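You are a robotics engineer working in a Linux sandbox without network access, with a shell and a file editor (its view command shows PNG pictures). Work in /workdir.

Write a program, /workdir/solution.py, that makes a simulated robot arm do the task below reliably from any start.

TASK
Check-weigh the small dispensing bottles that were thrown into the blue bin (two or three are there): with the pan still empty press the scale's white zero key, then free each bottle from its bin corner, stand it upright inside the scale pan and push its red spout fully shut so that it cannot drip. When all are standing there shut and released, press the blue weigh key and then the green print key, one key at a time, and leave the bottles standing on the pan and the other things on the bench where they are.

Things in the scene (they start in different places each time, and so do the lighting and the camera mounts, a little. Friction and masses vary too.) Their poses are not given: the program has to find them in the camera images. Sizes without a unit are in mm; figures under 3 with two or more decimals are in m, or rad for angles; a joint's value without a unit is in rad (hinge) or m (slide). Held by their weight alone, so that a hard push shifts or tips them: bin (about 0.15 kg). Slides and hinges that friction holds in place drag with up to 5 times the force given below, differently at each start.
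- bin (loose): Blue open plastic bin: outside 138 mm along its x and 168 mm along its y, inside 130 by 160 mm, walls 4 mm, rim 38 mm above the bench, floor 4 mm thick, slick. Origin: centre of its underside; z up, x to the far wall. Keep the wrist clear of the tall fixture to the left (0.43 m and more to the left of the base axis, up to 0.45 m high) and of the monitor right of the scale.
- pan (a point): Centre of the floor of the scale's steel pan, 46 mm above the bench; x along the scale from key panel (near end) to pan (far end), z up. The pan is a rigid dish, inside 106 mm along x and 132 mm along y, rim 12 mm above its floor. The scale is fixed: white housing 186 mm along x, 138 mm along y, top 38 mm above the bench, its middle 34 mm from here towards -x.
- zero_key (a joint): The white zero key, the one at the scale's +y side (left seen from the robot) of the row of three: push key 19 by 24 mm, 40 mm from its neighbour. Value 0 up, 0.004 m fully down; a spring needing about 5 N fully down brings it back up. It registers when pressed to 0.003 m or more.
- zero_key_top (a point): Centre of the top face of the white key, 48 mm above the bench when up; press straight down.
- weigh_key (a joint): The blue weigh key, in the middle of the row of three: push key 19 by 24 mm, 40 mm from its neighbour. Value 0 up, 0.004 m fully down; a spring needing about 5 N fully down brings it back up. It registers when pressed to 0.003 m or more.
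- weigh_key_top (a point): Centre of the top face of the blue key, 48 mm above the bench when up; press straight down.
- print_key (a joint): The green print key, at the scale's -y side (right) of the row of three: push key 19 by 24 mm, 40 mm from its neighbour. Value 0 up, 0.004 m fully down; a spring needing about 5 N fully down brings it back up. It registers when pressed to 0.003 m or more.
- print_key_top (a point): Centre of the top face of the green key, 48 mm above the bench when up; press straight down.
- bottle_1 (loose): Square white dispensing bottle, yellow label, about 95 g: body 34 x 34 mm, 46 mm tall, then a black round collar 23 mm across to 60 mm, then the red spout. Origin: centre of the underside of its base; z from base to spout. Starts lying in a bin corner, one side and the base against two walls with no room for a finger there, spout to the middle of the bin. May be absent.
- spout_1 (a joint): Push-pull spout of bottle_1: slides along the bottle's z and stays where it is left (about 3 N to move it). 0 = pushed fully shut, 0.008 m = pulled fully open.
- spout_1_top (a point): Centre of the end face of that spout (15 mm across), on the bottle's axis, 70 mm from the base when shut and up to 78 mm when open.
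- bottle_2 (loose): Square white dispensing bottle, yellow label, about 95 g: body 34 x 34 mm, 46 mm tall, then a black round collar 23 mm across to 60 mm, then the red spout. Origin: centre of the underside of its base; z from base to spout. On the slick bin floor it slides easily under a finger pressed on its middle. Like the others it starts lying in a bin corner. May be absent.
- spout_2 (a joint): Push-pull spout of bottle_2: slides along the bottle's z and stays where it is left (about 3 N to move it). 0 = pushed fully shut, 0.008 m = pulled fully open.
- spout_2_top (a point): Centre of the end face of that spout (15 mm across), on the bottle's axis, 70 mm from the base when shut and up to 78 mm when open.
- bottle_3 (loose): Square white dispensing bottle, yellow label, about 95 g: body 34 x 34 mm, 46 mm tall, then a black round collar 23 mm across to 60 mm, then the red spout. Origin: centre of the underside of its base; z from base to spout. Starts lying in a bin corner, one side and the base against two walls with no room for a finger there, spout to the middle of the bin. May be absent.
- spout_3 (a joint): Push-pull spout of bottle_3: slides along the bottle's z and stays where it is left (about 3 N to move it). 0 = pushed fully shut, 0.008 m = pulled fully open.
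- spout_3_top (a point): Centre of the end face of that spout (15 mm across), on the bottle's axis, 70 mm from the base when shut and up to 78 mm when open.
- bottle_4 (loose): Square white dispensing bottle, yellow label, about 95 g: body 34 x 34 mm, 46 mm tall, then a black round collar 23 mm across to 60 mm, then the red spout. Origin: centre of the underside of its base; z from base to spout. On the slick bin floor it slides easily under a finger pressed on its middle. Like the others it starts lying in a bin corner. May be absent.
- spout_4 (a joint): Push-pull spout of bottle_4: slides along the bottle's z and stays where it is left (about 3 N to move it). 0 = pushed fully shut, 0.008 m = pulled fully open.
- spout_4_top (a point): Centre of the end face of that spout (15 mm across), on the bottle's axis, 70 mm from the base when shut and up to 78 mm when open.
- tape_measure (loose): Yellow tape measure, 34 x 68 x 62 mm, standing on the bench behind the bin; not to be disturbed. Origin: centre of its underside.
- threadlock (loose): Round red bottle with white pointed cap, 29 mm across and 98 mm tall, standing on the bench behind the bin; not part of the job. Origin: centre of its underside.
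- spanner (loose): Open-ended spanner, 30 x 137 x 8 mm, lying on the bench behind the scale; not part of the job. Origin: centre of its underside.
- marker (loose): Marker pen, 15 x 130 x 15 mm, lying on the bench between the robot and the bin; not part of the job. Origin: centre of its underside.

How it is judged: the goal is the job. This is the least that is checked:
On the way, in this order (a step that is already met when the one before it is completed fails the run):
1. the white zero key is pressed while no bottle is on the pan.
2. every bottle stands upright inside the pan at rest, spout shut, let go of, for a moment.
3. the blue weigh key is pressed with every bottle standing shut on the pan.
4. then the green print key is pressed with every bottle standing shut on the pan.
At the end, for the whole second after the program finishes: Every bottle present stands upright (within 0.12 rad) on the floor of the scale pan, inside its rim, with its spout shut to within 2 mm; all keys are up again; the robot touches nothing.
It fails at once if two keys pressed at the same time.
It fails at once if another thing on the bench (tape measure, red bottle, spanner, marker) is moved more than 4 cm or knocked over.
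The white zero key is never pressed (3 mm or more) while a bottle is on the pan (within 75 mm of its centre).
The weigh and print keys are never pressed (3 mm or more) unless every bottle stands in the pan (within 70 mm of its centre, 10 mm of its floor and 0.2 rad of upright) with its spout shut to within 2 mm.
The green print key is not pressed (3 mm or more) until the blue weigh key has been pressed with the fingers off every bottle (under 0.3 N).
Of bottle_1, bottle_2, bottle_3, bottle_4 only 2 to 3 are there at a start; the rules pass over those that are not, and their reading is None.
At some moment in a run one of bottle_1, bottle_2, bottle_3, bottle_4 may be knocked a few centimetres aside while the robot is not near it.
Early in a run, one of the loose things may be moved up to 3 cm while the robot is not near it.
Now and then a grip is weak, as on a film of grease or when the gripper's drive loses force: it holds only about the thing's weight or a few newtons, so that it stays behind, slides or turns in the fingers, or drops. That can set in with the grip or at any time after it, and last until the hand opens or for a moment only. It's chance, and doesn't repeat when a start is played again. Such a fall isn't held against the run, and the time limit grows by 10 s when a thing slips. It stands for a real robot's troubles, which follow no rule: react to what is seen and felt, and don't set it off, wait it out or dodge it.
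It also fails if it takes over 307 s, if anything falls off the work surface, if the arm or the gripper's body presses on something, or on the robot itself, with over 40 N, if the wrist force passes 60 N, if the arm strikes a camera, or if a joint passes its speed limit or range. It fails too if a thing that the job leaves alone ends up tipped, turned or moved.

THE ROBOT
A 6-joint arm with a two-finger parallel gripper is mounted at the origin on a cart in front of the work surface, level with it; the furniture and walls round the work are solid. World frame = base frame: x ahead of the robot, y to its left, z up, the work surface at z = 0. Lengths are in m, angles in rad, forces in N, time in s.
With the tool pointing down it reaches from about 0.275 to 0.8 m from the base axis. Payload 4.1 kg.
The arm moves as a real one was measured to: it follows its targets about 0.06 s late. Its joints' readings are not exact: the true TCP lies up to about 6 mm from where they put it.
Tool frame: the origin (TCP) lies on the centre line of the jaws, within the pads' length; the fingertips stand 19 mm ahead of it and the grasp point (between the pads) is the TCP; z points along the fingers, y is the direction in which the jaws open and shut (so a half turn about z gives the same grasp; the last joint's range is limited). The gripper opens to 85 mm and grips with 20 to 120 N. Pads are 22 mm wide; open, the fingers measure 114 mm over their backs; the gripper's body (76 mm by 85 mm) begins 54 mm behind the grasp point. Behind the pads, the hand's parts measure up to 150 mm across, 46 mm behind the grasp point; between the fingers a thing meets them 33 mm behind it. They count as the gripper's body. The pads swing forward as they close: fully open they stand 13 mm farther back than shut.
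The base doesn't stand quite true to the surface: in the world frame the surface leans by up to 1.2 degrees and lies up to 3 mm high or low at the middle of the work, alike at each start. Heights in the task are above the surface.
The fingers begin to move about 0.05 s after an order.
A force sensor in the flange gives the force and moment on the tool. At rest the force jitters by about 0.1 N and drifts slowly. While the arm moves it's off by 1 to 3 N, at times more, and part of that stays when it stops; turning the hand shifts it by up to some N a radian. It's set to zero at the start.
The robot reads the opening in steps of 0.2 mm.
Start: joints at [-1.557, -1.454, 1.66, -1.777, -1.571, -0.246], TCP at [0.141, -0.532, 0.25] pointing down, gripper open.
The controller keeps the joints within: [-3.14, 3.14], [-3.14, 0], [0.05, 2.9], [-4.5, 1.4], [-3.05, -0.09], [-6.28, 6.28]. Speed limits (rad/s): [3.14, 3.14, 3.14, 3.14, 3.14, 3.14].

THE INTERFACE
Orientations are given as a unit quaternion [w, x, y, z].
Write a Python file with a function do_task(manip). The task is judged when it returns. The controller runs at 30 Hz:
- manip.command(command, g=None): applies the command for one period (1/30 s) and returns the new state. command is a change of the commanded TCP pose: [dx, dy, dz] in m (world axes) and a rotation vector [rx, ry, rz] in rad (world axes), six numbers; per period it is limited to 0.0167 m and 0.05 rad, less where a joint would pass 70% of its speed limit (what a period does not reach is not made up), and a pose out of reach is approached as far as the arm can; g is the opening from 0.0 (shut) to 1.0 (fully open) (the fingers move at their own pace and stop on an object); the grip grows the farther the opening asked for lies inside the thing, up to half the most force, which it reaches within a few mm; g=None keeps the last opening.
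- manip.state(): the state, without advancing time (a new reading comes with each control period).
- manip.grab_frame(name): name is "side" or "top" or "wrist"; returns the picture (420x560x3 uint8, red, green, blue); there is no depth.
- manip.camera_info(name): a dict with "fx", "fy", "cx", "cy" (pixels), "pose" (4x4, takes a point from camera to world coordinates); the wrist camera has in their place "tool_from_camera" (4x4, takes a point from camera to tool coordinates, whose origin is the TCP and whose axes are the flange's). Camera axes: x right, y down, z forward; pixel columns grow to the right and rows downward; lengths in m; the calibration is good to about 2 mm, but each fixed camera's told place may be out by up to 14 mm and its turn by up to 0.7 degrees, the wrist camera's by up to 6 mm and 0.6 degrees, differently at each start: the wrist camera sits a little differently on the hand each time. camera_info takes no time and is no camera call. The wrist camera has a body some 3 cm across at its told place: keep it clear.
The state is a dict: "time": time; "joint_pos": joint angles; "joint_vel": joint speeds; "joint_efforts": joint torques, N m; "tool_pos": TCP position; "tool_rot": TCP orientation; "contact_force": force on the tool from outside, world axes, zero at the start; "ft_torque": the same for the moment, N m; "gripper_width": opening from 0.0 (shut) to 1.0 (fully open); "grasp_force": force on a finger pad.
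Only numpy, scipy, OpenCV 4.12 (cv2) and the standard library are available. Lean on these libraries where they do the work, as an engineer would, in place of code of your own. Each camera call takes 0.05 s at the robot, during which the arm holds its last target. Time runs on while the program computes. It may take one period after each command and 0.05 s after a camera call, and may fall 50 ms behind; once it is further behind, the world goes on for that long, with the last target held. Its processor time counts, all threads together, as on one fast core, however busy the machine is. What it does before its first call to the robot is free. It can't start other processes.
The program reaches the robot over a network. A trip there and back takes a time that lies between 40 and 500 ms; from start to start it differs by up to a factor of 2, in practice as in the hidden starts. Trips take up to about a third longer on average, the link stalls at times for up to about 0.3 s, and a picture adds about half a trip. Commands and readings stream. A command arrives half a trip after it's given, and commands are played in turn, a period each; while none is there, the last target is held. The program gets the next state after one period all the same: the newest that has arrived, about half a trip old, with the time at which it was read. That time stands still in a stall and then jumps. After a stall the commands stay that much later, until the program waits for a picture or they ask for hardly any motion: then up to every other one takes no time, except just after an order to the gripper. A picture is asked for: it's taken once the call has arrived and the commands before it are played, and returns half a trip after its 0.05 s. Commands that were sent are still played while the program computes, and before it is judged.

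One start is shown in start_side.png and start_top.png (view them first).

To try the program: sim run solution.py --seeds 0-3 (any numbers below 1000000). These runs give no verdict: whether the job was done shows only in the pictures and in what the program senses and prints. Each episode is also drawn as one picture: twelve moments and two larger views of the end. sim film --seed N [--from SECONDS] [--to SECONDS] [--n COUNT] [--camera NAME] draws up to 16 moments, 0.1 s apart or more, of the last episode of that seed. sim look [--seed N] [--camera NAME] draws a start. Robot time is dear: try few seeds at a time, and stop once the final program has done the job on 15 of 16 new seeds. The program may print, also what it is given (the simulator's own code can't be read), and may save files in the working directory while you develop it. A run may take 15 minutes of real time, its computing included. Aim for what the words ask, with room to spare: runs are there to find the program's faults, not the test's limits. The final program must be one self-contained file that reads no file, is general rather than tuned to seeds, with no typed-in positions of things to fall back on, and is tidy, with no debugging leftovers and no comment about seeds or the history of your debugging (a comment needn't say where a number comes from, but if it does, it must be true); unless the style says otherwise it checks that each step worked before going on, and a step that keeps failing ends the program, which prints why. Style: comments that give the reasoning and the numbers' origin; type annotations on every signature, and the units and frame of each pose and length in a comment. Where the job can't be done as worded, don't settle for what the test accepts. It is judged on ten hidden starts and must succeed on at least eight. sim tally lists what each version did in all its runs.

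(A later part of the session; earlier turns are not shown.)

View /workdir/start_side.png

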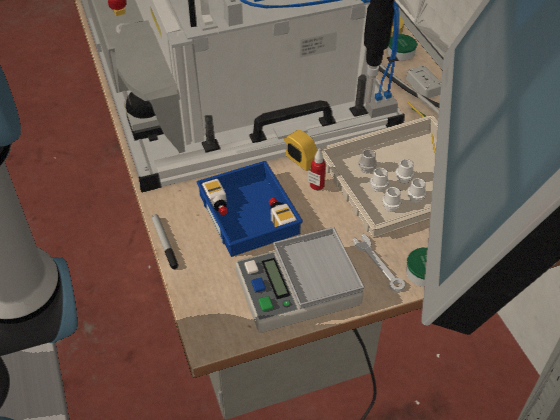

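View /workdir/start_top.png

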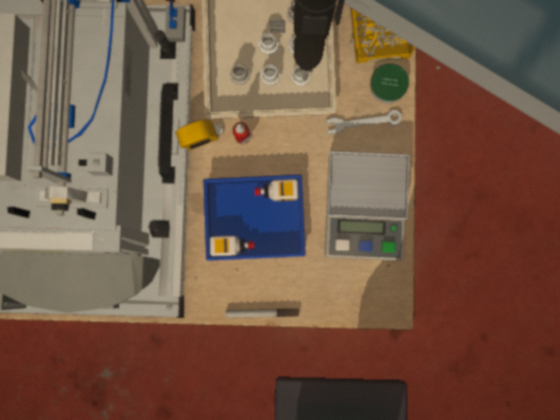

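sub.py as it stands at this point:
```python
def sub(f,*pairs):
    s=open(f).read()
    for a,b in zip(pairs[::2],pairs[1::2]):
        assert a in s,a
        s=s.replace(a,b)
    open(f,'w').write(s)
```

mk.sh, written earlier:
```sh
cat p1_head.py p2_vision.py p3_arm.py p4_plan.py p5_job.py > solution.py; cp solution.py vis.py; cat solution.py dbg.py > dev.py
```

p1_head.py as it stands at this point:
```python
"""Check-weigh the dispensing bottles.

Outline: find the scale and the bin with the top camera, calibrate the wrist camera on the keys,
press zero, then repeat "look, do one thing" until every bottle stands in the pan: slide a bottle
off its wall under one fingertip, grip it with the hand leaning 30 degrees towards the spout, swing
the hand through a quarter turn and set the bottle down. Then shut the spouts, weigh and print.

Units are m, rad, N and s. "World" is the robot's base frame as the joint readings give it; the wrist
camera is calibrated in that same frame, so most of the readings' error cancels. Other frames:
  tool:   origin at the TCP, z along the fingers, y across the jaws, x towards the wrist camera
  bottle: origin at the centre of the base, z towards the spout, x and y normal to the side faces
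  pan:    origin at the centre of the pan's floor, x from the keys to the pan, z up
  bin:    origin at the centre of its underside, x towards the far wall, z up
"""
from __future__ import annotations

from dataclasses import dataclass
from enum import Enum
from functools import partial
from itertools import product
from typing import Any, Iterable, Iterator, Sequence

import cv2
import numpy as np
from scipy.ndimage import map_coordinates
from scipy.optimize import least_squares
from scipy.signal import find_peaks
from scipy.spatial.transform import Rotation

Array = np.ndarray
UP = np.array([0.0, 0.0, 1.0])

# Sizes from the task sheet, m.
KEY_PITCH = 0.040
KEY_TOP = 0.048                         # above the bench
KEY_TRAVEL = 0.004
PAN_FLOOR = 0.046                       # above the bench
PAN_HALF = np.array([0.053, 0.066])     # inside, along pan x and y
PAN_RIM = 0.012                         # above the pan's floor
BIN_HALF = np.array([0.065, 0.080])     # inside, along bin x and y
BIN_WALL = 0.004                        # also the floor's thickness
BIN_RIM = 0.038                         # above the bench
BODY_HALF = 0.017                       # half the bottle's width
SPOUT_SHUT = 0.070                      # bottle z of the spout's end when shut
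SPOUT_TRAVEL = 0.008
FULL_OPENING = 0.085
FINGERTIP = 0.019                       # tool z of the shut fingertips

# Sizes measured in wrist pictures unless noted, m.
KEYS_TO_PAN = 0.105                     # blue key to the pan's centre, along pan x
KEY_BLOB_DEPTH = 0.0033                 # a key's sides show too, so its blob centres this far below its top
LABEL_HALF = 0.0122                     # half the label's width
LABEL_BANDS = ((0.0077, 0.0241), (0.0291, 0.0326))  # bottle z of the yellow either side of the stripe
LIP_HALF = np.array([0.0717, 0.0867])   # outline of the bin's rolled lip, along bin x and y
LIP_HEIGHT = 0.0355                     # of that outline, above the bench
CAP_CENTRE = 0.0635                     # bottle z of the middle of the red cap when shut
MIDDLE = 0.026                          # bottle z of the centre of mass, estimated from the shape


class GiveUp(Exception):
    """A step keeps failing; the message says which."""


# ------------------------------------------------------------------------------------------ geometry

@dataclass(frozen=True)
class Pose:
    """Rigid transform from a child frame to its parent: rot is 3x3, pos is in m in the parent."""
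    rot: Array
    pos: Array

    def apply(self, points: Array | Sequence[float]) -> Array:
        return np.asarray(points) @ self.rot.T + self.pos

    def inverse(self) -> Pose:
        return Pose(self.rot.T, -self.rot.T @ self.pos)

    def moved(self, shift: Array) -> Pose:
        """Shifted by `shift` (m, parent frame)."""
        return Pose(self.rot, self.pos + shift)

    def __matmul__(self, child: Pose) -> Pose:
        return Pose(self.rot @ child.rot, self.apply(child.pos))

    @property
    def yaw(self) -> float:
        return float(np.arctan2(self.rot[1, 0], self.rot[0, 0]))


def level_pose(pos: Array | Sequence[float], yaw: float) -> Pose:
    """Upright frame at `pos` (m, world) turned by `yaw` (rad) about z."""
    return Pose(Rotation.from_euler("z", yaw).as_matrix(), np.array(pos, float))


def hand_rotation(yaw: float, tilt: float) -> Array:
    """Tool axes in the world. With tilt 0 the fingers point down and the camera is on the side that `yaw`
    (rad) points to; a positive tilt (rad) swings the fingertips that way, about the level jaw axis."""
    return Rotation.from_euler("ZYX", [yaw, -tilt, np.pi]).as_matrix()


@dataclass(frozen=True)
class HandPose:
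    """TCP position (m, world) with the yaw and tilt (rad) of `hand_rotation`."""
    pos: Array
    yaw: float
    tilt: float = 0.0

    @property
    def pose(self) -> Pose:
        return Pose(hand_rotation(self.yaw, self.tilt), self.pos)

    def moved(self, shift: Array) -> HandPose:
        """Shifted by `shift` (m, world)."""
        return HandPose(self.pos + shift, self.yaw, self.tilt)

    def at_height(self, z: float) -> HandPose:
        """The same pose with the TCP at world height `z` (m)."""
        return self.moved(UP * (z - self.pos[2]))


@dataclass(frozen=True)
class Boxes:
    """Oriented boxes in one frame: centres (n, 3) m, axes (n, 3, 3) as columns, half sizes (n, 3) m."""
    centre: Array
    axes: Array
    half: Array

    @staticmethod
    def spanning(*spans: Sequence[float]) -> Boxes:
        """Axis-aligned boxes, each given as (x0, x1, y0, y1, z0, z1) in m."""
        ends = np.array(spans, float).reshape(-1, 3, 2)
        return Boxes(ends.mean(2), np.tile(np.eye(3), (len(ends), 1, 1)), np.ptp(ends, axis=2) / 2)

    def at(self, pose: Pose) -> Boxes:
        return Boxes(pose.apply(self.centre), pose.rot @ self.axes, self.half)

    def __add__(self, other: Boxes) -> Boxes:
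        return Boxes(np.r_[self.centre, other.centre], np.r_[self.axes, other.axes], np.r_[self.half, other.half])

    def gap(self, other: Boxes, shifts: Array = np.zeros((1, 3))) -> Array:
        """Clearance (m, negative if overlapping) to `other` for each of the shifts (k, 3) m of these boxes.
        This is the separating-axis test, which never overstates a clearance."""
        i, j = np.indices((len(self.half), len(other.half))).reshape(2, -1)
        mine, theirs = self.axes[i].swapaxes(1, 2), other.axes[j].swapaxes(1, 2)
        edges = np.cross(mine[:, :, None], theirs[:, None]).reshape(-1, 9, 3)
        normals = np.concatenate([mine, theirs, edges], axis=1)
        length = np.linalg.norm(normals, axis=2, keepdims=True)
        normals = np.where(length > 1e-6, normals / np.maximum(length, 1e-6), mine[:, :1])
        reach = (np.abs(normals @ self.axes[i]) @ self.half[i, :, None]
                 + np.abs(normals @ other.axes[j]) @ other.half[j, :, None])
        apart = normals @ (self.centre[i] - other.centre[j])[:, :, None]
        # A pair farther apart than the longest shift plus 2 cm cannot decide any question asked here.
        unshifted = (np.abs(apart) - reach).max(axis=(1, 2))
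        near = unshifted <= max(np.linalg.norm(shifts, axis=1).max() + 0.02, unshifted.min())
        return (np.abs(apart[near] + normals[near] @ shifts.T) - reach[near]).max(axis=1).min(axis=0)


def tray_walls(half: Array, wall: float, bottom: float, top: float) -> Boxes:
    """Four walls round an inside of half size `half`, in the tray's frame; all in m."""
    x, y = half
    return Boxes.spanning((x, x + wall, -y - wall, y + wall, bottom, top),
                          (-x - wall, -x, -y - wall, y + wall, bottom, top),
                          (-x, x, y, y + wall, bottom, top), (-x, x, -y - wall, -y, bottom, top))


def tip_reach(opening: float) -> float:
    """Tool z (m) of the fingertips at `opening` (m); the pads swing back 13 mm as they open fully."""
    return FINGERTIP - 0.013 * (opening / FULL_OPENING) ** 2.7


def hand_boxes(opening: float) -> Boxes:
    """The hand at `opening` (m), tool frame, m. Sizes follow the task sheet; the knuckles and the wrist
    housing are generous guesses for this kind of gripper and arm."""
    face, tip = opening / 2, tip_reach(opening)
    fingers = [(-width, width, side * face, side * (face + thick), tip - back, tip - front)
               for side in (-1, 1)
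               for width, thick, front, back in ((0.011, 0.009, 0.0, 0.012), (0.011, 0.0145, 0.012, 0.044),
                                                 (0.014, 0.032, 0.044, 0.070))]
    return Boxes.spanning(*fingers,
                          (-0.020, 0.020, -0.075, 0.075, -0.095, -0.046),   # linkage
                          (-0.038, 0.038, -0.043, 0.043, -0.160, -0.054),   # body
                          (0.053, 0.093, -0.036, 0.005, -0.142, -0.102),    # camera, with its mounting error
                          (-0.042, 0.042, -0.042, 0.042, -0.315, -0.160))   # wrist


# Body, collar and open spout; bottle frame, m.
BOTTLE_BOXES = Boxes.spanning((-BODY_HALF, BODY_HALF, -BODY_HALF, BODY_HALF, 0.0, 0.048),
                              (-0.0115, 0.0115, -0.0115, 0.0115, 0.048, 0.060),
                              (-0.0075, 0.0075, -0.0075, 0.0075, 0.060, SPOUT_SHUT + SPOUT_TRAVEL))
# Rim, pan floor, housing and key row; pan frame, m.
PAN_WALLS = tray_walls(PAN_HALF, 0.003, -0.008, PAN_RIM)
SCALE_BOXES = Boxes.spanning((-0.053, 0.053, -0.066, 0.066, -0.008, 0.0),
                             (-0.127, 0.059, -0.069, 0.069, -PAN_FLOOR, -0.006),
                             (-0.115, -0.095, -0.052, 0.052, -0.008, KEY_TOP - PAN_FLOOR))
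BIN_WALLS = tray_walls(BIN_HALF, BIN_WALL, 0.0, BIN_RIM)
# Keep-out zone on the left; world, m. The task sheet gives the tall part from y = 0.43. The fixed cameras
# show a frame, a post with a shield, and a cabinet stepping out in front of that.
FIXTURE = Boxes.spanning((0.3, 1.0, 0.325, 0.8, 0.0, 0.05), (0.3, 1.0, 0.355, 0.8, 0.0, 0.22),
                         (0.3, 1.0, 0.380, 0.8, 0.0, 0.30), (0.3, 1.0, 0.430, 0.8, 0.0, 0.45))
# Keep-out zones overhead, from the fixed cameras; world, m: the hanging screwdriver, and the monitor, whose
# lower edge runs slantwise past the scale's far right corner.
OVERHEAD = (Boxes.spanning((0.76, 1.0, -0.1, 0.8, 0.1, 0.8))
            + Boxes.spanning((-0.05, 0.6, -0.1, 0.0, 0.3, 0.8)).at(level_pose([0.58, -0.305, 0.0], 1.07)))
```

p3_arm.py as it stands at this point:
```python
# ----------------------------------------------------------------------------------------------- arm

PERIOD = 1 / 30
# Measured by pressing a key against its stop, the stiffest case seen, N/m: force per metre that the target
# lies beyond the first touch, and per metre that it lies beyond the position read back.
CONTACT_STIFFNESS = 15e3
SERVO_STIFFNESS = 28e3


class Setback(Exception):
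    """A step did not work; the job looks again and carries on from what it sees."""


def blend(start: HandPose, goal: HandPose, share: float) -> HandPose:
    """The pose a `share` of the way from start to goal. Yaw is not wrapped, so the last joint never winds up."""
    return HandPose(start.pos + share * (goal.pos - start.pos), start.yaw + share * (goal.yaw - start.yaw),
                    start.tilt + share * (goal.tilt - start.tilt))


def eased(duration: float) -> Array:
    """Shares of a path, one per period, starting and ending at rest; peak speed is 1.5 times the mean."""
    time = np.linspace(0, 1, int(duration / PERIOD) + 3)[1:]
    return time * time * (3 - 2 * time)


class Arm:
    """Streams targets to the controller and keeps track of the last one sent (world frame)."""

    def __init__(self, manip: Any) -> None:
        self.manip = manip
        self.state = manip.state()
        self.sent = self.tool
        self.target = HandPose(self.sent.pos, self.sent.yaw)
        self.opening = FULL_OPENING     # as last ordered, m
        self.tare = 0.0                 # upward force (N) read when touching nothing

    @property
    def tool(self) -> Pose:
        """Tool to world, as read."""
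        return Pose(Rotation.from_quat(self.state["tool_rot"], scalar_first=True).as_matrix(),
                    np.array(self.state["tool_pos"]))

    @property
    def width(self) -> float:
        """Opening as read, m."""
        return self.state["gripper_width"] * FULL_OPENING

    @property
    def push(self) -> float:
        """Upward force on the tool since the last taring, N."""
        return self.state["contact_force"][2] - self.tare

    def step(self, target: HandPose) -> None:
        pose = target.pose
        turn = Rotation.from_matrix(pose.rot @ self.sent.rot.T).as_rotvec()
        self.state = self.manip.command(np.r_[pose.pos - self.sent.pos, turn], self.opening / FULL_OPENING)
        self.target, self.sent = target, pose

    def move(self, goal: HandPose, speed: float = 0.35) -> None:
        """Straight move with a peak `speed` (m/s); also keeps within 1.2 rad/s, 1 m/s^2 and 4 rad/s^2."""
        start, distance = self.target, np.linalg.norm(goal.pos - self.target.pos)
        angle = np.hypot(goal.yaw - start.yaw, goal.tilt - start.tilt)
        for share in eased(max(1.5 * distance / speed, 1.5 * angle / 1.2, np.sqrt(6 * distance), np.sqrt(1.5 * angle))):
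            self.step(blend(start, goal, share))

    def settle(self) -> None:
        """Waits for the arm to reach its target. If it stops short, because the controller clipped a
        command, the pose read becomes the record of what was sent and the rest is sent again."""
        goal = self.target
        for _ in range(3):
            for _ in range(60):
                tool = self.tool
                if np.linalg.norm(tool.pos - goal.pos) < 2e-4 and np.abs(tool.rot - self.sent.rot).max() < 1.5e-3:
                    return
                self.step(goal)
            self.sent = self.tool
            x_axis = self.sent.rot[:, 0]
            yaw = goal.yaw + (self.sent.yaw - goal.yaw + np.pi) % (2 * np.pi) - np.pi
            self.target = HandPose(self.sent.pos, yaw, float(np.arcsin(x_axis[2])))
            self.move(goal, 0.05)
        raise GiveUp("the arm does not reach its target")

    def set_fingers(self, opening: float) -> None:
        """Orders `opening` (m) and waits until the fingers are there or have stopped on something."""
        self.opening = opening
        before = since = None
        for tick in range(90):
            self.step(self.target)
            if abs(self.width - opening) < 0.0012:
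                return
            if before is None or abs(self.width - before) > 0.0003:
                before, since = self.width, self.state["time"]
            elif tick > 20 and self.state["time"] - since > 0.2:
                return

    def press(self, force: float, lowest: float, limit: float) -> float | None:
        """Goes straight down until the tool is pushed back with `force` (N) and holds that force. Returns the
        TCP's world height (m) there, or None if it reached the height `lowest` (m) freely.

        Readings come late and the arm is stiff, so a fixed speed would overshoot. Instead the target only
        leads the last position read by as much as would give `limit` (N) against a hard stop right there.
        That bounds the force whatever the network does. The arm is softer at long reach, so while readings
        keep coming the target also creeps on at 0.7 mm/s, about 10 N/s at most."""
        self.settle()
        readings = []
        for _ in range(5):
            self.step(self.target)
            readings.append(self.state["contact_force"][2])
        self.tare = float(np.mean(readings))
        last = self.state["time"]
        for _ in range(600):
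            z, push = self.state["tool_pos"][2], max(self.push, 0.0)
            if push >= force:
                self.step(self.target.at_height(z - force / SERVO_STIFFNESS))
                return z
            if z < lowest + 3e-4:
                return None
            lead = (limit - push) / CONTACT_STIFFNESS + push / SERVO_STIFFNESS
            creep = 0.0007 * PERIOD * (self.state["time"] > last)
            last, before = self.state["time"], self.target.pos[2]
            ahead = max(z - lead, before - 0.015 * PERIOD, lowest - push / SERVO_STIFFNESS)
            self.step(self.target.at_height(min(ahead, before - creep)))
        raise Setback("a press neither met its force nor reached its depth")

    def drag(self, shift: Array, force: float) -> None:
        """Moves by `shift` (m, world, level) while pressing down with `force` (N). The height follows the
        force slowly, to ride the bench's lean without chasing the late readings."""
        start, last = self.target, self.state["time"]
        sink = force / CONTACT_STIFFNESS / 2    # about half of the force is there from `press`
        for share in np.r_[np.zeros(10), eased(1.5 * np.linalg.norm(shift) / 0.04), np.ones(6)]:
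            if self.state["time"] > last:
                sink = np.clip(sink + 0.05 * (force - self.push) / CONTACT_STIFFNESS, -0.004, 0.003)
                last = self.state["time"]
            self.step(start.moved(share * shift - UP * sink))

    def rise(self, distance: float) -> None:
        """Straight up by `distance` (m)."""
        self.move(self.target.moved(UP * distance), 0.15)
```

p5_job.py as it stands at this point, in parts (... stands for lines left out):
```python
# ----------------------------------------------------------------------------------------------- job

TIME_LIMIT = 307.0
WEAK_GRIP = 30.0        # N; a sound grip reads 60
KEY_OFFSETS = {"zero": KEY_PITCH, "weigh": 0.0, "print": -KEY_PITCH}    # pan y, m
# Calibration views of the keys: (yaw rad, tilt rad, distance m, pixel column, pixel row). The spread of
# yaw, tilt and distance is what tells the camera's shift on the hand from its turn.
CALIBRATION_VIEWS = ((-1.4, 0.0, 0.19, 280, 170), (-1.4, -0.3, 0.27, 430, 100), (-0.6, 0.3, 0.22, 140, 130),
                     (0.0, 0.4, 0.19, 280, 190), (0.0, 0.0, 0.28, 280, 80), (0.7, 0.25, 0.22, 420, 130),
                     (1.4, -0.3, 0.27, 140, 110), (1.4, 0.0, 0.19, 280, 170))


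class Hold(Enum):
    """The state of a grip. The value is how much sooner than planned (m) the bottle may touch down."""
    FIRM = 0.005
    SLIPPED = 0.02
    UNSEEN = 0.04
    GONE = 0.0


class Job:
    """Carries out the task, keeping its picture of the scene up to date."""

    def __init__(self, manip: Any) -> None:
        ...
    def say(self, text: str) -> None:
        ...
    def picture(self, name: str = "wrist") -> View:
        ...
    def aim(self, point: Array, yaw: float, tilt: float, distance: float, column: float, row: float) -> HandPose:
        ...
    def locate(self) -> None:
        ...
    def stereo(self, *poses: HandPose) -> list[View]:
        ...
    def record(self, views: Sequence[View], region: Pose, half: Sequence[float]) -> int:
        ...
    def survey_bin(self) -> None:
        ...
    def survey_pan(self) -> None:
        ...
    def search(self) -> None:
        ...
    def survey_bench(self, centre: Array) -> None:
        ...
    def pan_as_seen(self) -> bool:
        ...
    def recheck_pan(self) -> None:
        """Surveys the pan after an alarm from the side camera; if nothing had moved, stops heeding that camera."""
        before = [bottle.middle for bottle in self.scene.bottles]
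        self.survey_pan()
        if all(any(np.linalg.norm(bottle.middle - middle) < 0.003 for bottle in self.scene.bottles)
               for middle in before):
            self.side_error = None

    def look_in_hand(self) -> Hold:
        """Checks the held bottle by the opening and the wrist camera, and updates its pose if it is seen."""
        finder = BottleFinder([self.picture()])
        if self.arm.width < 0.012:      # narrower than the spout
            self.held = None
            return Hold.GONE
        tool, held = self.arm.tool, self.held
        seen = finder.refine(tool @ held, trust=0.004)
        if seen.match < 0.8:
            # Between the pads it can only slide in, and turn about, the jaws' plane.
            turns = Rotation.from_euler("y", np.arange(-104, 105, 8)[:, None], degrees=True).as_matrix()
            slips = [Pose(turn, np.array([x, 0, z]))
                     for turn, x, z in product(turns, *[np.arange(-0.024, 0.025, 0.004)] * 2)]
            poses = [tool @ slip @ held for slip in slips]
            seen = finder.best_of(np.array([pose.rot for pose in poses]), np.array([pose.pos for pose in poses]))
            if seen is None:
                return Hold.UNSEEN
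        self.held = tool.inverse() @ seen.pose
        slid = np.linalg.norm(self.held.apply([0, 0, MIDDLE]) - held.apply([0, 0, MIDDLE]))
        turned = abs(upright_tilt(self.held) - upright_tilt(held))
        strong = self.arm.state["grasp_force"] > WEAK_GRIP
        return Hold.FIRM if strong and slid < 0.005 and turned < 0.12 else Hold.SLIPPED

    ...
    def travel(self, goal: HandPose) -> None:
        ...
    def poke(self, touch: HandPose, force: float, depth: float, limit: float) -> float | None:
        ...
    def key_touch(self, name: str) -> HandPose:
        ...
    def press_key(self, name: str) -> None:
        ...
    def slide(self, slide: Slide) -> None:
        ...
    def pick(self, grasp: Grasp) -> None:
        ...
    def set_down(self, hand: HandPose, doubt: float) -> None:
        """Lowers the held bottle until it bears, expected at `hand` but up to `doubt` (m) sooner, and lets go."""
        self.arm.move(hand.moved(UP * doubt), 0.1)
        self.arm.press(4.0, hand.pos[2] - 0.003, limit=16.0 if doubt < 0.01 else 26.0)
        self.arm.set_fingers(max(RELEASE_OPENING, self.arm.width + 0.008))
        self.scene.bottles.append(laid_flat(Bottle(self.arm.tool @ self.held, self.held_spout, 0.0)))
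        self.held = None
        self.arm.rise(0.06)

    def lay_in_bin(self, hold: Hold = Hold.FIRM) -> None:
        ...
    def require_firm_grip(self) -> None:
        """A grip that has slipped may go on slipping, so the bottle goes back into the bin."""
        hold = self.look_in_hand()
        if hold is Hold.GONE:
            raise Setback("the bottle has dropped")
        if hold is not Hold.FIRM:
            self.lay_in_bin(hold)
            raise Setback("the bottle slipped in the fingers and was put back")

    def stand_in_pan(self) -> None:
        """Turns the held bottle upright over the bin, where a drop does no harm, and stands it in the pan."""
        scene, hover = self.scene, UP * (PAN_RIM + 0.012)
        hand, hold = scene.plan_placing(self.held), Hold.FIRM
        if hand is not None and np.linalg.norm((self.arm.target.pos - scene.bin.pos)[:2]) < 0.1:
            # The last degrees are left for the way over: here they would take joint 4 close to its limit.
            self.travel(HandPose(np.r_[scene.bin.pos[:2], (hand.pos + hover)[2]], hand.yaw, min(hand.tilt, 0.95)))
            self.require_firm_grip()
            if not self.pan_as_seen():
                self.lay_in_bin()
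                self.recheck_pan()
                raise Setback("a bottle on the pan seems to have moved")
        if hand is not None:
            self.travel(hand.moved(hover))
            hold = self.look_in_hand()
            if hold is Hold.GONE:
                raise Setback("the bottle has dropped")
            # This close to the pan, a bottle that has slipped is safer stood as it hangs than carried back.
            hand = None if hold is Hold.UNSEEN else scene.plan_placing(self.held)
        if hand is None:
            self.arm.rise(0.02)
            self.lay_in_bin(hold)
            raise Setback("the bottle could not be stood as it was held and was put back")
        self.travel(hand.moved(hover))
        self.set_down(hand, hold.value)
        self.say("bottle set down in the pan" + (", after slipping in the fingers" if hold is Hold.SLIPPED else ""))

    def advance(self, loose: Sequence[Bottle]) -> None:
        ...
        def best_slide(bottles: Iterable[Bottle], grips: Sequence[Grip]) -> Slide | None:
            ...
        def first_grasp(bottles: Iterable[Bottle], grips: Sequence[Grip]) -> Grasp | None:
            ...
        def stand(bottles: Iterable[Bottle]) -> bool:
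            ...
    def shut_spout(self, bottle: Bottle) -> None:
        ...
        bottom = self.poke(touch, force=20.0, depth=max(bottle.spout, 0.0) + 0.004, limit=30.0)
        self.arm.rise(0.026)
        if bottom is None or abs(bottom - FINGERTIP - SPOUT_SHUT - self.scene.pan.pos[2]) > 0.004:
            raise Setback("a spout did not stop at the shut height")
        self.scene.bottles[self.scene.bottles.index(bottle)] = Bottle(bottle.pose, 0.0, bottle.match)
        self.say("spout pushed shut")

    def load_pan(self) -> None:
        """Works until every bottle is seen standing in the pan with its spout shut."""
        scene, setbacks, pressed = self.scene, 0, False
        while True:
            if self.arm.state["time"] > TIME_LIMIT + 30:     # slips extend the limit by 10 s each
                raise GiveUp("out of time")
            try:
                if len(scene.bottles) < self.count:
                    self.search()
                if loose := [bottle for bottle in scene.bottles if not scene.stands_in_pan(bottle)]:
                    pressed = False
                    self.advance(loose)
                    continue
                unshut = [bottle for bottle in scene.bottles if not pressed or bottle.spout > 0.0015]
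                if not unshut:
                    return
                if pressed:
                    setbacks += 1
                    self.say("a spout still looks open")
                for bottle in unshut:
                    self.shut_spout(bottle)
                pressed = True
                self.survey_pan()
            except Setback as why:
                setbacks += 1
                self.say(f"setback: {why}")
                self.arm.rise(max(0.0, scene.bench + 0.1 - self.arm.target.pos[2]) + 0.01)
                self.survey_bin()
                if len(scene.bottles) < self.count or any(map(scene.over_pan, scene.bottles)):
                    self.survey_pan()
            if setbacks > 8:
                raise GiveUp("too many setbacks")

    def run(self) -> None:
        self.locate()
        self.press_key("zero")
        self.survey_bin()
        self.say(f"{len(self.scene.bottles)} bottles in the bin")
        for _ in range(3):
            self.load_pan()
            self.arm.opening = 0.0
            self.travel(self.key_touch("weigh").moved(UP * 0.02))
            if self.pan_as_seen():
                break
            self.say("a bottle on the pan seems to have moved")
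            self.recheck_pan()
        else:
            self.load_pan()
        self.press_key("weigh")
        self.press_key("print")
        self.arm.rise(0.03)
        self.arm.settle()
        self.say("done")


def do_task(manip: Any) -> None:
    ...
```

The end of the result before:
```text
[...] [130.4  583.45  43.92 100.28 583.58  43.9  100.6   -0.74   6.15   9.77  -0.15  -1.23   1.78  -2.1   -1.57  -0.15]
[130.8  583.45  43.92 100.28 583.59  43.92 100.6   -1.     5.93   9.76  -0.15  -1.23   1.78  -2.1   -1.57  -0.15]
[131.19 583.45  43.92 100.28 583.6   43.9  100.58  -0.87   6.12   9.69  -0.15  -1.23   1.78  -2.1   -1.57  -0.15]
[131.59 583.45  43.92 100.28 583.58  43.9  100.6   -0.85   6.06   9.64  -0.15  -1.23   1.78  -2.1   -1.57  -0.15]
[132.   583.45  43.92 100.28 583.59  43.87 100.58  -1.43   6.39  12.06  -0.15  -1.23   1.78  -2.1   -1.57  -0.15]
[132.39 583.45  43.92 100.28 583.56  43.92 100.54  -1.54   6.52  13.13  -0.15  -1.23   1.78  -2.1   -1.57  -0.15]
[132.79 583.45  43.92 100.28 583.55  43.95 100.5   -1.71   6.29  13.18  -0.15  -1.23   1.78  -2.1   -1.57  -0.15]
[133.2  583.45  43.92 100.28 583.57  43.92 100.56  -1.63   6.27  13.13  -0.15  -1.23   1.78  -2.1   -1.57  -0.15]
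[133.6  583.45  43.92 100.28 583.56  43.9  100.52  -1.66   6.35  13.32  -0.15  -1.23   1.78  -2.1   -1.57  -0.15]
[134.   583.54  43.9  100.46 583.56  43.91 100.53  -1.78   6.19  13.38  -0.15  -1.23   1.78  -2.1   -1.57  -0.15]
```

```bash
cd /workdir; python3 - <<'E'
from sub import sub
sub('p1_head.py',"LABEL_HALF = 0.0122","LABEL_HALF = 0.0123")
s=open('p3_arm.py').read()
a=s.index("    def settle"); b=s.index("    def set_fingers")
s=s[:a]+'''    def settle(self) -> None:
        """Waits for the arm to reach its target. If it stops well short with nothing in its way, the controller
        has clipped a command: the pose read becomes the record of what was sent and the rest is sent again."""
        goal = self.target

        def within(distance: float) -> bool:
            tool = self.tool        # turns count as their effect 0.15 m from the TCP, where the camera is
            return max(np.linalg.norm(tool.pos - goal.pos), 0.15 * np.abs(tool.rot - self.sent.rot).max()) < distance

        for _ in range(3):
            for _ in range(60):
                if within(0.0002):
                    return
                self.step(goal)
            if np.linalg.norm(self.state["contact_force"]) > 15.0:      # its offset stays below 10 N
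                raise Setback("the hand has run into something")
            if within(0.0015):
                return
            self.sent = self.tool
            yaw = goal.yaw + (self.sent.yaw - goal.yaw + np.pi) % (2 * np.pi) - np.pi
            self.target = HandPose(self.sent.pos, yaw, float(np.arcsin(self.sent.rot[2, 0])))
            self.move(goal, 0.05)
        raise GiveUp("the arm does not reach its target")

'''+s[b:]
open('p3_arm.py','w').write(s)
sub('p5_job.py',"""        self.held = tool.inverse() @ seen.pose
        slid = np.linalg.norm(self.held.apply([0, 0, MIDDLE]) - held.apply([0, 0, MIDDLE]))
        turned = abs(upright_tilt(self.held) - upright_tilt(held))
        strong = self.arm.state["grasp_force"] > WEAK_GRIP
        return Hold.FIRM if strong and slid < 0.005 and turned < 0.12 else Hold.SLIPPED
""","""        now = tool.inverse() @ seen.pose
        slid = np.linalg.norm(now.apply([0, 0, MIDDLE]) - held.apply([0, 0, MIDDLE]))
        turned = abs(upright_tilt(now) - upright_tilt(held))
        # One view gives depth only to 2 or 3 mm, so the pose from the survey stands unless clearly wrong.
        if slid < 0.0045 and turned < 0.1 and self.arm.state["grasp_force"] > WEAK_GRIP:
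            return Hold.FIRM
        self.held = now
        return Hold.SLIPPED
""","updates its pose if it is seen","updates its pose if it has slipped",
"    FIRM = 0.005\n    SLIPPED = 0.02\n","    FIRM = 0.009\n    SLIPPED = 0.023\n",
"limit=16.0 if doubt < 0.01 else 26.0","limit=24.0",
"""        self.travel(hand.moved(hover))
        self.set_down""","""        if hold is Hold.SLIPPED:
            self.travel(hand.moved(hover))
        self.set_down""",
"""            hand = None if hold is Hold.UNSEEN else scene.plan_placing(self.held)
""","""            if hold is not Hold.FIRM:
                hand = None if hold is Hold.UNSEEN else scene.plan_placing(self.held)
""")
s=open('p5_job.py').read()
a=s.index("    def load_pan"); b=s.index("    def run(")
s=s[:a]+'''    def recover(self) -> None:
        """After a setback: gets clear, empties the hand and looks at everything again."""
        scene = self.scene
        self.arm.rise(max(0.02, scene.bench + 0.11 - self.arm.target.pos[2]))
        if self.held is not None and (hold := self.look_in_hand()) is not Hold.GONE:
            self.lay_in_bin(hold)
        self.survey_bin()
        if len(scene.bottles) < self.count or not all(map(scene.in_bin, scene.bottles)):
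            self.survey_pan()

    def load_pan(self) -> None:
        """Works until every bottle is seen standing in the pan with its spout shut."""
        scene, setbacks, shaken, pressed = self.scene, 0, False, False
        while setbacks <= MOST_SETBACKS:
            if self.arm.state["time"] > LATEST_TIME:
                raise GiveUp("out of time")
            try:
                if shaken:
                    self.recover()
                    shaken = False
                if len(scene.bottles) < self.count:
                    self.search()
                if loose := [bottle for bottle in scene.bottles if not scene.stands_in_pan(bottle)]:
                    pressed = False
                    if self.pan_as_seen():
                        self.advance(loose)
                    else:
                        self.recheck_pan()
                    continue
                # Every spout gets one push; after that, those that still look more than 1.5 mm open.
                unshut = [bottle for bottle in scene.bottles if not pressed or bottle.spout > 0.0015]
                if not unshut:
                    return
                if pressed:
                    setbacks += 1
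                    self.say("a spout still looks open")
                for bottle in unshut:
                    self.shut_spout(bottle)
                pressed = True
                self.survey_pan()
            except Setback as why:
                setbacks, shaken = setbacks + 1, True
                self.say(f"setback: {why}")
        raise GiveUp("too many setbacks")

'''+s[b:]
s=s.replace("TIME_LIMIT = 307.0\n","LATEST_TIME = 340.0     # s; the limit is 307 s plus 10 s for each slip\nMOST_SETBACKS = 8\n")
s=s.replace('''            self.say("a bottle on the pan seems to have moved")
            self.recheck_pan()''','''            self.recheck_pan()''')
s=s.replace('''        before = [bottle.middle for bottle in self.scene.bottles]
''','''        self.say("a bottle on the pan seems to have moved")
        before = [bottle.middle for bottle in self.scene.bottles]
''').replace('''                self.recheck_pan()
                raise Setback("a bottle on the pan seems to have moved")''','''                self.recheck_pan()
                raise Setback("the pan had changed, so the bottle was put back")''')
open('p5_job.py','w').write(s)
E
sh mk.sh; sim run dev.py --seeds 1,5,6 | grep -v 'side check True'
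```

```text
seed 1: ran (157.16 s, 1.72 s of it while the program computed)
  peaks (forces smoothed over 0.04 s; joint_speed as a share of its limit): {'wrist_N': 21.67, 'joint_speed': 0.69}
  printed:
    r41060
       press t=16.2 F=10.0 z=65.1 above lowest 3.6
      16.9 s  zero key pressed
       [11] t=19.1 at [516.6, 241.3, 0.7] 8.0: [-48.3, 78.2, 20.4] lean 88.8 hd -89.8 s 6.0 m 0.99 | [-47.6, -77.9, 22.3] lean 89.6 hd 90.2 s 7.6 m 0.99 | [50.1, -78.3, 23.7] lean 91.6 hd 92.0 s 6.5 m 0.94
      19.1 s  3 bottles in the bin
      19.1 s  sliding a bottle by 35 mm
       press t=24.1 F=4.0 z=57.6 above lowest 3.9
       drag [34.7, 4.9, 0.0] [10.4, 5.4, 6.3, 7.1, 8.1, 9.4, 9.9, 9.9, 10.0, 10.3]
       [13] t=31.3 at [516.5, 241.4, 0.8] 8.1: [-11.5, 78.1, 20.9] lean 88.4 hd -91.0 s 5.8 m 0.99 | [47.0, -77.3, 23.4] lean 88.8 hd 90.2 s 5.6 m 0.99 | [-47.4, -77.7, 22.2] lean 89.2 hd 90.3 s 7.5 m 0.99
      31.3 s  gripping a bottle with the hand tilted -30 degrees
       [14] refine d=[-0.3, -0.1, -0.3] rot=[0.3, 0.5, -0.8] m=0.97 w=46.1 gf=0
       press t=37.0 F=8.0 z=None above lowest None
       [15] refine d=[0.2, -0.2, -0.2] rot=[0.2, 0.6, -0.5] m=0.95 w=32.9 gf=60
       [16] refine d=[0.2, -0.1, -0.3] rot=[-0.5, 0.4, -0.2] m=0.95 w=32.9 gf=60
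       [17] refine d=[0.4, -0.3, -0.6] rot=[0.1, 0.4, -0.3] m=0.95 w=32.9 gf=60
       press t=44.8 F=4.0 z=85.9 above lowest 5.5
      45.7 s  bottle set down in the pan
       [19] t=48.4 at [559.7, 12.9, 48.4] -0.3: [23.6, -31.8, 1.4] lean 0.5 hd -33.2 s 5.4 m 0.99
       [21] t=50.9 at [516.5, 241.3, 0.8] 8.1: [47.2, -77.6, 23.9] lean 89.7 hd 90.2 s 5.7 m 0.99 | [-47.0, -77.7, 22.1] lean 88.9 hd 90.6 s 7.4 m 0.99
       side check False
      51.0 s  a bottle on the pan seems to have moved
       [24] t=54.1 at [559.7, 12.9, 48.4] -0.3: [-6.8, 13.1, 0.9] lean 0.2 hd 122.8 s 5.4 m 0.97
      54.2 s  sliding a bottle by 30 mm
       press t=57.6 F=4.0 z=58.5 above lowest 3.1
       drag [29.7, 4.2, 0.0] [12.0, 6.5, 7.3, 7.5, 8.7, 10.1, 10.2, 10.1, 10.5]
       [27] t=63.1 at [516.5, 241.3, 0.8] 8.1: [-16.4, -77.9, 22.9] lean 89.5 hd 90.7 s 7.4 m 0.99 | [47.0, -77.5, 23.6] lean 89.4 hd 90.0 s 5.7 m 0.99
      63.3 s  gripping a bottle with the hand tilted -25 degrees
       [29] refine d=[-0.1, -0.2, -0.2] rot=[-0.2, -0.8, 0.6] m=0.97 w=46.1 gf=0
       press t=69.5 F=8.0 z=None above lowest None
       [30] refine d=[0.2, -0.2, 0.2] rot=[-0.4, -1.0, 0.6] m=0.96 w=32.8 gf=60
       [31] refine d=[0.5, -0.2, -0.3] rot=[-0.5, -0.9, 0.7] m=0.96 w=32.8 gf=60
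       [33] refine d=[0.6, -0.2, -0.5] rot=[-0.4, -0.7, 0.6] m=0.96 w=32.8 gf=60
       press t=79.0 F=4.0 z=85.9 above lowest 5.5
      79.8 s  bottle set down in the pan
       [35] t=83.0 at [559.7, 12.9, 48.4] -0.3: [3.4, -43.3, 1.2] lean 0.3 hd -31.7 s 6.7 m 0.98 | [-6.7, 13.0, 0.8] lean 0.4 hd 121.1 s 5.4 m 0.98
       [37] t=85.4 at [516.5, 241.3, 0.7] 8.1: [47.1, -77.4, 23.5] lean 89.0 hd 90.2 s 5.7 m 0.99
      85.6 s  sliding a bottle by 65 mm
       press t=89.0 F=4.0 z=59.8 above lowest 3.0
       drag [-64.4, -9.1, 0.0] [11.2, 5.2, 5.8, 5.2, 5.0, 4.1, 4.6, 4.2, 3.7, 3.9, 4.0, 3.9, 3.9, 4.6, 5.2, 5.8]
       [40] t=95.8 at [516.5, 241.3, 0.8] 8.0: [-16.9, -77.3, 22.3] lean 88.5 hd 90.5 s 5.5 m 0.99
      95.9 s  gripping a bottle with the hand tilted 0 degrees
       [42] refine d=[-0.3, -0.3, -0.5] rot=[-0.7, 0.5, -0.6] m=0.93 w=46.1 gf=0
       press t=102.0 F=8.0 z=None above lowest None
       [43] refine d=[0.3, -0.1, -2.2] rot=[-0.6, 0.3, -0.0] m=0.95 w=32.3 gf=62
       [44] refine d=[0.1, -0.0, -1.9] rot=[-0.5, 0.5, 0.3] m=0.95 w=32.3 gf=62
       press t=107.2 F=4.0 z=100.4 above lowest 5.0
     108.1 s  bottle set down in the pan
       [46] t=110.9 at [559.7, 12.9, 48.4] -0.3: [27.5, -32.2, 1.3] lean 1.1 hd -35.7 s 7.2 m 0.99 | [-6.9, 13.0, 1.1] lean 0.3 hd 117.4 s 5.2 m 0.97
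       [48] t=113.3 at [516.4, 241.3, 0.8] 8.1: [-17.2, -77.2, 22.6] lean 88.5 hd 90.3 s 5.4 m 0.99
     113.5 s  gripping a bottle with the hand tilted -25 degrees
       [50] refine d=[-0.2, -0.1, -0.6] rot=[-0.3, -0.4, 0.6] m=0.97 w=46.1 gf=0
       press t=120.0 F=8.0 z=None above lowest None
       [51] refine d=[0.2, -0.2, -0.1] rot=[-0.6, -0.2, 0.7] m=0.90 w=32.8 gf=61
       [52] refine d=[0.5, -0.2, -0.6] rot=[-0.6, -0.1, 0.7] m=0.84 w=32.8 gf=61
       [54] refine d=[0.5, -0.2, -0.5] rot=[-0.7, -0.1, 0.6] m=0.90 w=32.8 gf=61
       press t=129.5 F=4.0 z=85.6 above lowest 5.2
     130.4 s  bottle set down in the pan
       [56] t=133.1 at [559.7, 12.9, 48.4] -0.3: [-28.2, -39.2, 0.5] lean 0.5 hd 165.7 s 5.6 m 0.98 | [-6.9, 13.1, 1.0] lean 0.3 hd 132.5 s 5.4 m 0.97 | [27.5, -32.0, 1.5] lean 1.0 hd -47.5 s 7.6 m 0.87
       press t=136.9 F=20.0 z=138.8 above lowest 4.9
     137.4 s  spout pushed shut
       press t=140.6 F=20.0 z=138.7 above lowest 4.2
     141.0 s  spout pushed shut
       press t=144.8 F=20.0 z=139.6 above lowest 4.6
     145.3 s  spout pushed shut
       [58] t=148.7 at [559.7, 12.9, 48.4] -0.3: [-28.0, -39.3, 0.4] lean 0.8 hd 173.4 s 0.5 m 0.98 | [-6.9, 13.0, 1.1] lean 0.3 hd 95.7 s -0.9 m 0.97 | [27.8, -32.2, 1.5] lean 0.6 hd -58.4 s 0.5 m 0.95
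       press t=151.8 F=10.0 z=65.3 above lowest 3.9
     152.4 s  weigh key pressed
       press t=154.6 F=10.0 z=65.6 above lowest 4.2
     155.2 s  print key pressed
     155.8 s  done
seed 5: ran (140.71 s, 1.31 s of it while the program computed)
  peaks (forces smoothed over 0.04 s; joint_speed as a share of its limit): {'wrist_N': 23.0, 'joint_speed': 0.66}
  printed:
    r39104
       press t=17.2 F=10.0 z=64.8 above lowest 3.7
      17.8 s  zero key pressed
       [11] t=20.1 at [541.5, 235.8, 1.6] -3.3: [47.0, 78.3, 20.7] lean 88.0 hd -90.8 s 5.9 m 0.99 | [-47.1, 78.2, 19.8] lean 88.8 hd -90.7 s 7.8 m 0.99 | [-47.8, -78.2, 21.4] lean 90.0 hd 89.2 s 5.7 m 0.99
      20.1 s  3 bottles in the bin
      20.1 s  sliding a bottle by 35 mm
       press t=23.8 F=4.0 z=58.7 above lowest 3.7
       drag [34.9, -2.0, 0.0] [10.9, 5.1, 6.2, 7.0, 8.2, 9.3, 10.0, 10.7, 10.8, 10.6]
       [13] t=29.5 at [541.4, 235.7, 1.7] -3.3: [46.9, 78.6, 21.5] lean 89.0 hd -90.7 s 6.2 m 0.99 | [-47.8, 78.1, 19.1] lean 88.0 hd -90.1 s 7.5 m 0.99 | [-12.1, -77.9, 22.3] lean 90.0 hd 89.6 s 5.6 m 0.99
      29.5 s  gripping a bottle with the hand tilted -25 degrees
       [14] refine d=[-0.2, 0.0, -0.2] rot=[-0.4, -0.3, 0.3] m=0.97 w=46.1 gf=0
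       press t=35.5 F=8.0 z=None above lowest None
       [15] refine d=[0.0, -0.2, -0.1] rot=[-0.5, -0.2, 0.5] m=0.96 w=32.8 gf=61
       [16] refine d=[-1.1, 0.1, 1.4] rot=[-0.5, -1.3, 0.4] m=0.89 w=32.8 gf=61
       [17] refine d=[-1.0, 0.2, 1.2] rot=[-0.7, -1.2, 0.7] m=0.86 w=32.8 gf=61
       press t=43.4 F=4.0 z=85.5 above lowest 5.4
      44.3 s  bottle set down in the pan
       [19] t=47.0 at [541.6, 9.6, 48.1] -3.8: [23.3, -31.9, 1.5] lean 0.3 hd 120.6 s 4.3 m 0.98
       [21] t=49.5 at [541.4, 235.7, 1.7] -3.3: [47.0, 78.7, 21.3] lean 89.2 hd -90.6 s 6.1 m 0.99 | [-47.7, 78.1, 19.2] lean 88.1 hd -90.1 s 7.6 m 0.99
      49.7 s  sliding a bottle by 30 mm
       press t=55.1 F=4.0 z=59.5 above lowest 4.1
       drag [-30.0, 1.7, 0.0] [6.3, 4.0, 5.2, 4.5, 4.2, 3.8, 3.5, 3.5, 4.2]
       [24] t=62.1 at [541.5, 235.8, 1.7] -3.3: [-47.3, 78.1, 19.4] lean 88.3 hd -90.5 s 7.6 m 0.99 | [17.3, 78.5, 19.7] lean 87.9 hd -90.7 s 6.0 m 0.99
       side check False
      62.3 s  a bottle on the pan seems to have moved
       [27] t=65.1 at [541.6, 9.6, 48.1] -3.8: [34.0, -48.1, 2.0] lean 0.4 hd 169.6 s 4.2 m 0.99
      65.3 s  gripping a bottle with the hand tilted -30 degrees
       [29] refine d=[-0.9, -0.5, -0.9] rot=[0.3, 0.7, -0.5] m=0.97 w=46.1 gf=0
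       press t=72.2 F=8.0 z=None above lowest None
       [30] refine d=[-0.7, -0.4, -0.8] rot=[0.2, 0.5, 0.1] m=0.95 w=32.8 gf=61
       [31] refine d=[-2.3, 0.3, 1.5] rot=[-0.4, -0.0, -0.1] m=0.88 w=32.8 gf=61
       [33] refine d=[-0.7, -0.5, -0.9] rot=[0.6, 0.0, 0.0] m=0.95 w=32.8 gf=61
       press t=80.1 F=4.0 z=85.6 above lowest 5.5
      81.0 s  bottle set down in the pan
       [35] t=83.8 at [541.6, 9.6, 48.1] -3.8: [34.0, -48.2, 1.8] lean 0.4 hd 160.9 s 4.3 m 0.99 | [22.6, 32.1, 1.5] lean 0.4 hd 127.4 s 4.7 m 0.98
       [37] t=86.4 at [541.5, 236.1, 1.6] -3.5: [-47.5, 78.0, 19.4] lean 88.5 hd -90.4 s 7.7 m 0.99
      86.6 s  sliding a bottle by 35 mm
       press t=91.8 F=4.0 z=58.0 above lowest 4.3
       drag [34.9, -2.1, 0.0] [9.2, 5.1, 6.1, 6.5, 7.7, 8.8, 9.0, 10.4, 10.7, 10.5]
       [40] t=99.2 at [541.6, 236.1, 1.7] -3.4: [-12.8, 78.2, 19.4] lean 88.4 hd -90.1 s 7.7 m 0.99
      99.4 s  gripping a bottle with the hand tilted -30 degrees
       [42] refine d=[-1.0, -0.8, -0.9] rot=[0.4, 0.6, 0.2] m=0.97 w=46.1 gf=0
       press t=105.5 F=8.0 z=None above lowest None
       [43] refine d=[-0.6, -0.5, -0.8] rot=[0.5, 0.5, 0.4] m=0.95 w=32.9 gf=61
       [44] refine d=[-2.3, 0.3, 1.6] rot=[-0.5, 0.2, 0.4] m=0.88 w=32.9 gf=60
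       [46] refine d=[-3.0, 0.4, 2.5] rot=[-0.3, -0.0, 0.3] m=0.85 w=32.9 gf=60
       press t=113.6 F=4.0 z=84.9 above lowest 4.8
     114.5 s  bottle set down in the pan
       [48] t=117.2 at [541.6, 9.6, 48.1] -3.8: [34.0, -48.2, 1.9] lean 0.4 hd 159.1 s 4.2 m 0.99 | [-27.0, 0.2, 0.9] lean 0.8 hd 130.6 s 6.8 m 0.96 | [22.4, 32.3, 2.0] lean 0.3 hd 136.5 s 4.7 m 0.87
       press t=120.7 F=20.0 z=139.5 above lowest 4.5
     121.2 s  spout pushed shut
       press t=124.0 F=20.0 z=138.2 above lowest 4.2
     124.4 s  spout pushed shut
       press t=127.3 F=20.0 z=138.8 above lowest 3.6
     127.5 s  spout pushed shut
       [50] t=131.4 at [541.6, 9.6, 48.1] -3.8: [34.3, -48.2, 1.6] lean 0.5 hd -175.7 s 0.7 m 0.99 | [-26.8, 0.3, 0.4] lean 0.8 hd 141.0 s -0.6 m 0.97 | [22.8, 32.3, 1.6] lean 0.6 hd 158.0 s -1.1 m 0.92
       press t=135.2 F=10.0 z=65.1 above lowest 4.0
     135.8 s  weigh key pressed
       press t=138.2 F=10.0 z=65.4 above lowest 4.3
     138.8 s  print key pressed
     139.3 s  done
seed 6: ran (133.6 s, 1.13 s of it while the program computed)
  peaks (forces smoothed over 0.04 s; joint_speed as a share of its limit): {'wrist_N': 24.5, 'joint_speed': 0.59}
  printed:
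    r39520
       press t=17.7 F=10.0 z=64.7 above lowest 3.4
      18.3 s  zero key pressed
       [11] t=20.7 at [476.4, 213.3, 0.9] -3.0: [47.8, 78.6, 21.4] lean 89.2 hd -89.9 s 6.2 m 0.99 | [47.2, -77.9, 23.0] lean 90.2 hd 90.0 s 6.2 m 0.99 | [-47.0, 78.6, 19.5] lean 88.5 hd -90.6 s 6.1 m 0.99
      20.7 s  3 bottles in the bin
      20.7 s  sliding a bottle by 35 mm
       press t=24.6 F=4.0 z=59.3 above lowest 3.5
       drag [-35.0, 1.8, 0.0] [12.8, 4.7, 6.1, 5.2, 4.4, 3.8, 3.8, 3.6, 3.5, 4.7]
       [13] t=30.2 at [476.8, 214.6, 1.0] -2.3: [47.9, 79.3, 21.7] lean 89.7 hd -90.1 s 6.1 m 0.99 | [-47.6, 78.6, 19.7] lean 88.8 hd -90.3 s 6.1 m 0.99 | [12.9, -77.9, 22.6] lean 89.9 hd 90.5 s 6.1 m 0.99
      30.2 s  gripping a bottle with the hand tilted -30 degrees
       [14] refine d=[0.1, 0.1, -0.4] rot=[-0.3, 0.4, 0.7] m=0.97 w=46.1 gf=0
       press t=36.3 F=8.0 z=None above lowest None
       [15] refine d=[0.3, -0.2, -0.2] rot=[-0.3, -0.7, 0.8] m=0.95 w=32.8 gf=60
       [16] refine d=[0.3, -0.1, -0.3] rot=[-0.5, -0.5, 0.9] m=0.95 w=32.8 gf=60
       [17] refine d=[0.3, -0.2, -0.3] rot=[-0.4, -0.5, 0.8] m=0.95 w=32.8 gf=60
       press t=44.7 F=4.0 z=85.7 above lowest 5.4
      45.5 s  bottle set down in the pan
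       [19] t=48.5 at [545.9, 18.6, 48.3] -1.0: [23.6, -31.9, 1.3] lean 0.7 hd 141.0 s 5.2 m 0.98
       [21] t=50.8 at [476.8, 214.7, 0.9] -2.3: [48.0, 79.1, 21.6] lean 89.4 hd -90.2 s 6.0 m 0.99 | [-47.2, 78.6, 19.6] lean 88.5 hd -90.5 s 6.1 m 0.99
      51.1 s  sliding a bottle by 53 mm
       press t=54.8 F=4.0 z=58.7 above lowest 3.9
       drag [-36.6, -38.6, 0.0] [8.2, 4.6, 5.8, 5.2, 4.8, 5.8, 5.6, 5.6, 5.9, 6.1, 5.7, 5.7, 6.9]
       [24] t=61.0 at [477.2, 214.9, 1.0] -2.4: [13.1, 38.8, 20.8] lean 88.2 hd -90.5 s 6.2 m 0.99 | [-46.9, 78.5, 20.2] lean 89.0 hd -90.9 s 6.1 m 0.99
      61.3 s  gripping a bottle with the hand tilted -30 degrees
       [26] refine d=[-0.4, -0.8, -0.4] rot=[0.2, 0.6, -0.4] m=0.97 w=46.1 gf=0
       press t=67.4 F=8.0 z=None above lowest None
       [27] refine d=[-0.1, -0.2, -0.1] rot=[-0.0, 0.7, 0.2] m=0.94 w=32.8 gf=60
       [28] refine d=[0.1, -0.4, -0.5] rot=[0.5, 0.1, 0.2] m=0.94 w=32.8 gf=60
       [30] refine d=[0.0, -0.4, -0.5] rot=[0.5, 0.3, 0.1] m=0.94 w=32.8 gf=60
       press t=75.6 F=4.0 z=85.5 above lowest 5.3
      76.5 s  bottle set down in the pan
       [32] t=79.3 at [545.9, 18.6, 48.3] -1.0: [23.4, -31.7, 1.6] lean 0.7 hd 156.2 s 5.2 m 0.98 | [23.7, 32.2, 0.8] lean 0.5 hd 129.8 s 4.8 m 0.98
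       [34] t=81.9 at [477.2, 214.8, 1.0] -2.4: [-47.1, 78.6, 19.4] lean 88.5 hd -90.6 s 6.1 m 0.99
      82.0 s  sliding a bottle by 35 mm
       press t=85.5 F=4.0 z=57.2 above lowest 4.1
       drag [35.0, -1.4, 0.0] [10.9, 5.3, 6.6, 7.3, 8.3, 9.5, 10.0, 10.3, 11.2, 10.5]
       [37] t=91.1 at [477.2, 214.9, 0.9] -2.4: [-11.4, 78.6, 20.3] lean 88.3 hd -91.0 s 6.0 m 0.99
      91.3 s  gripping a bottle with the hand tilted -30 degrees
       [39] refine d=[-0.4, -0.3, -0.2] rot=[-0.2, 0.7, -0.5] m=0.97 w=46.1 gf=0
       press t=97.4 F=8.0 z=None above lowest None
       [40] refine d=[-0.3, -0.2, 0.2] rot=[0.1, 0.7, -0.2] m=0.94 w=32.8 gf=60
       [41] refine d=[-0.1, -0.2, -0.2] rot=[0.3, 0.2, -0.2] m=0.91 w=32.8 gf=60
       [43] refine d=[-0.1, -0.3, -0.3] rot=[0.2, 0.4, -0.2] m=0.94 w=32.8 gf=60
       press t=105.9 F=4.0 z=84.8 above lowest 4.5
     106.8 s  bottle set down in the pan
       [45] t=109.7 at [545.9, 18.6, 48.3] -1.0: [-26.2, -0.0, 0.6] lean 0.8 hd 133.6 s 5.3 m 0.97 | [23.5, 32.4, 1.2] lean 0.3 hd 144.0 s 4.7 m 0.87 | [23.7, -32.0, 1.6] lean 0.9 hd 143.9 s 5.1 m 0.85
       press t=113.2 F=20.0 z=138.2 above lowest 4.3
     113.7 s  spout pushed shut
       press t=116.9 F=20.0 z=138.7 above lowest 4.2
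     117.3 s  spout pushed shut
       press t=121.1 F=20.0 z=139.3 above lowest 4.4
     121.5 s  spout pushed shut
       [47] t=124.5 at [545.9, 18.6, 48.3] -1.0: [-26.2, -0.0, 0.7] lean 0.7 hd 138.5 s -0.8 m 0.97 | [23.6, 32.4, 1.5] lean 0.6 hd 164.4 s -0.7 m 0.92 | [23.5, -32.0, 1.9] lean 0.9 hd 150.6 s 0.1 m 0.90
       press t=127.9 F=10.0 z=65.1 above lowest 3.8
     128.5 s  weigh key pressed
       press t=130.9 F=10.0 z=65.4 above lowest 4.1
     131.6 s  print key pressed
     132.2 s  done
seed 1 drawn, picture: /workdir/pics/film_14_1.png
seed 5 drawn, picture: /workdir/pics/film_14_5.png
seed 6 drawn, picture: /workdir/pics/film_14_6.png
3 run
```

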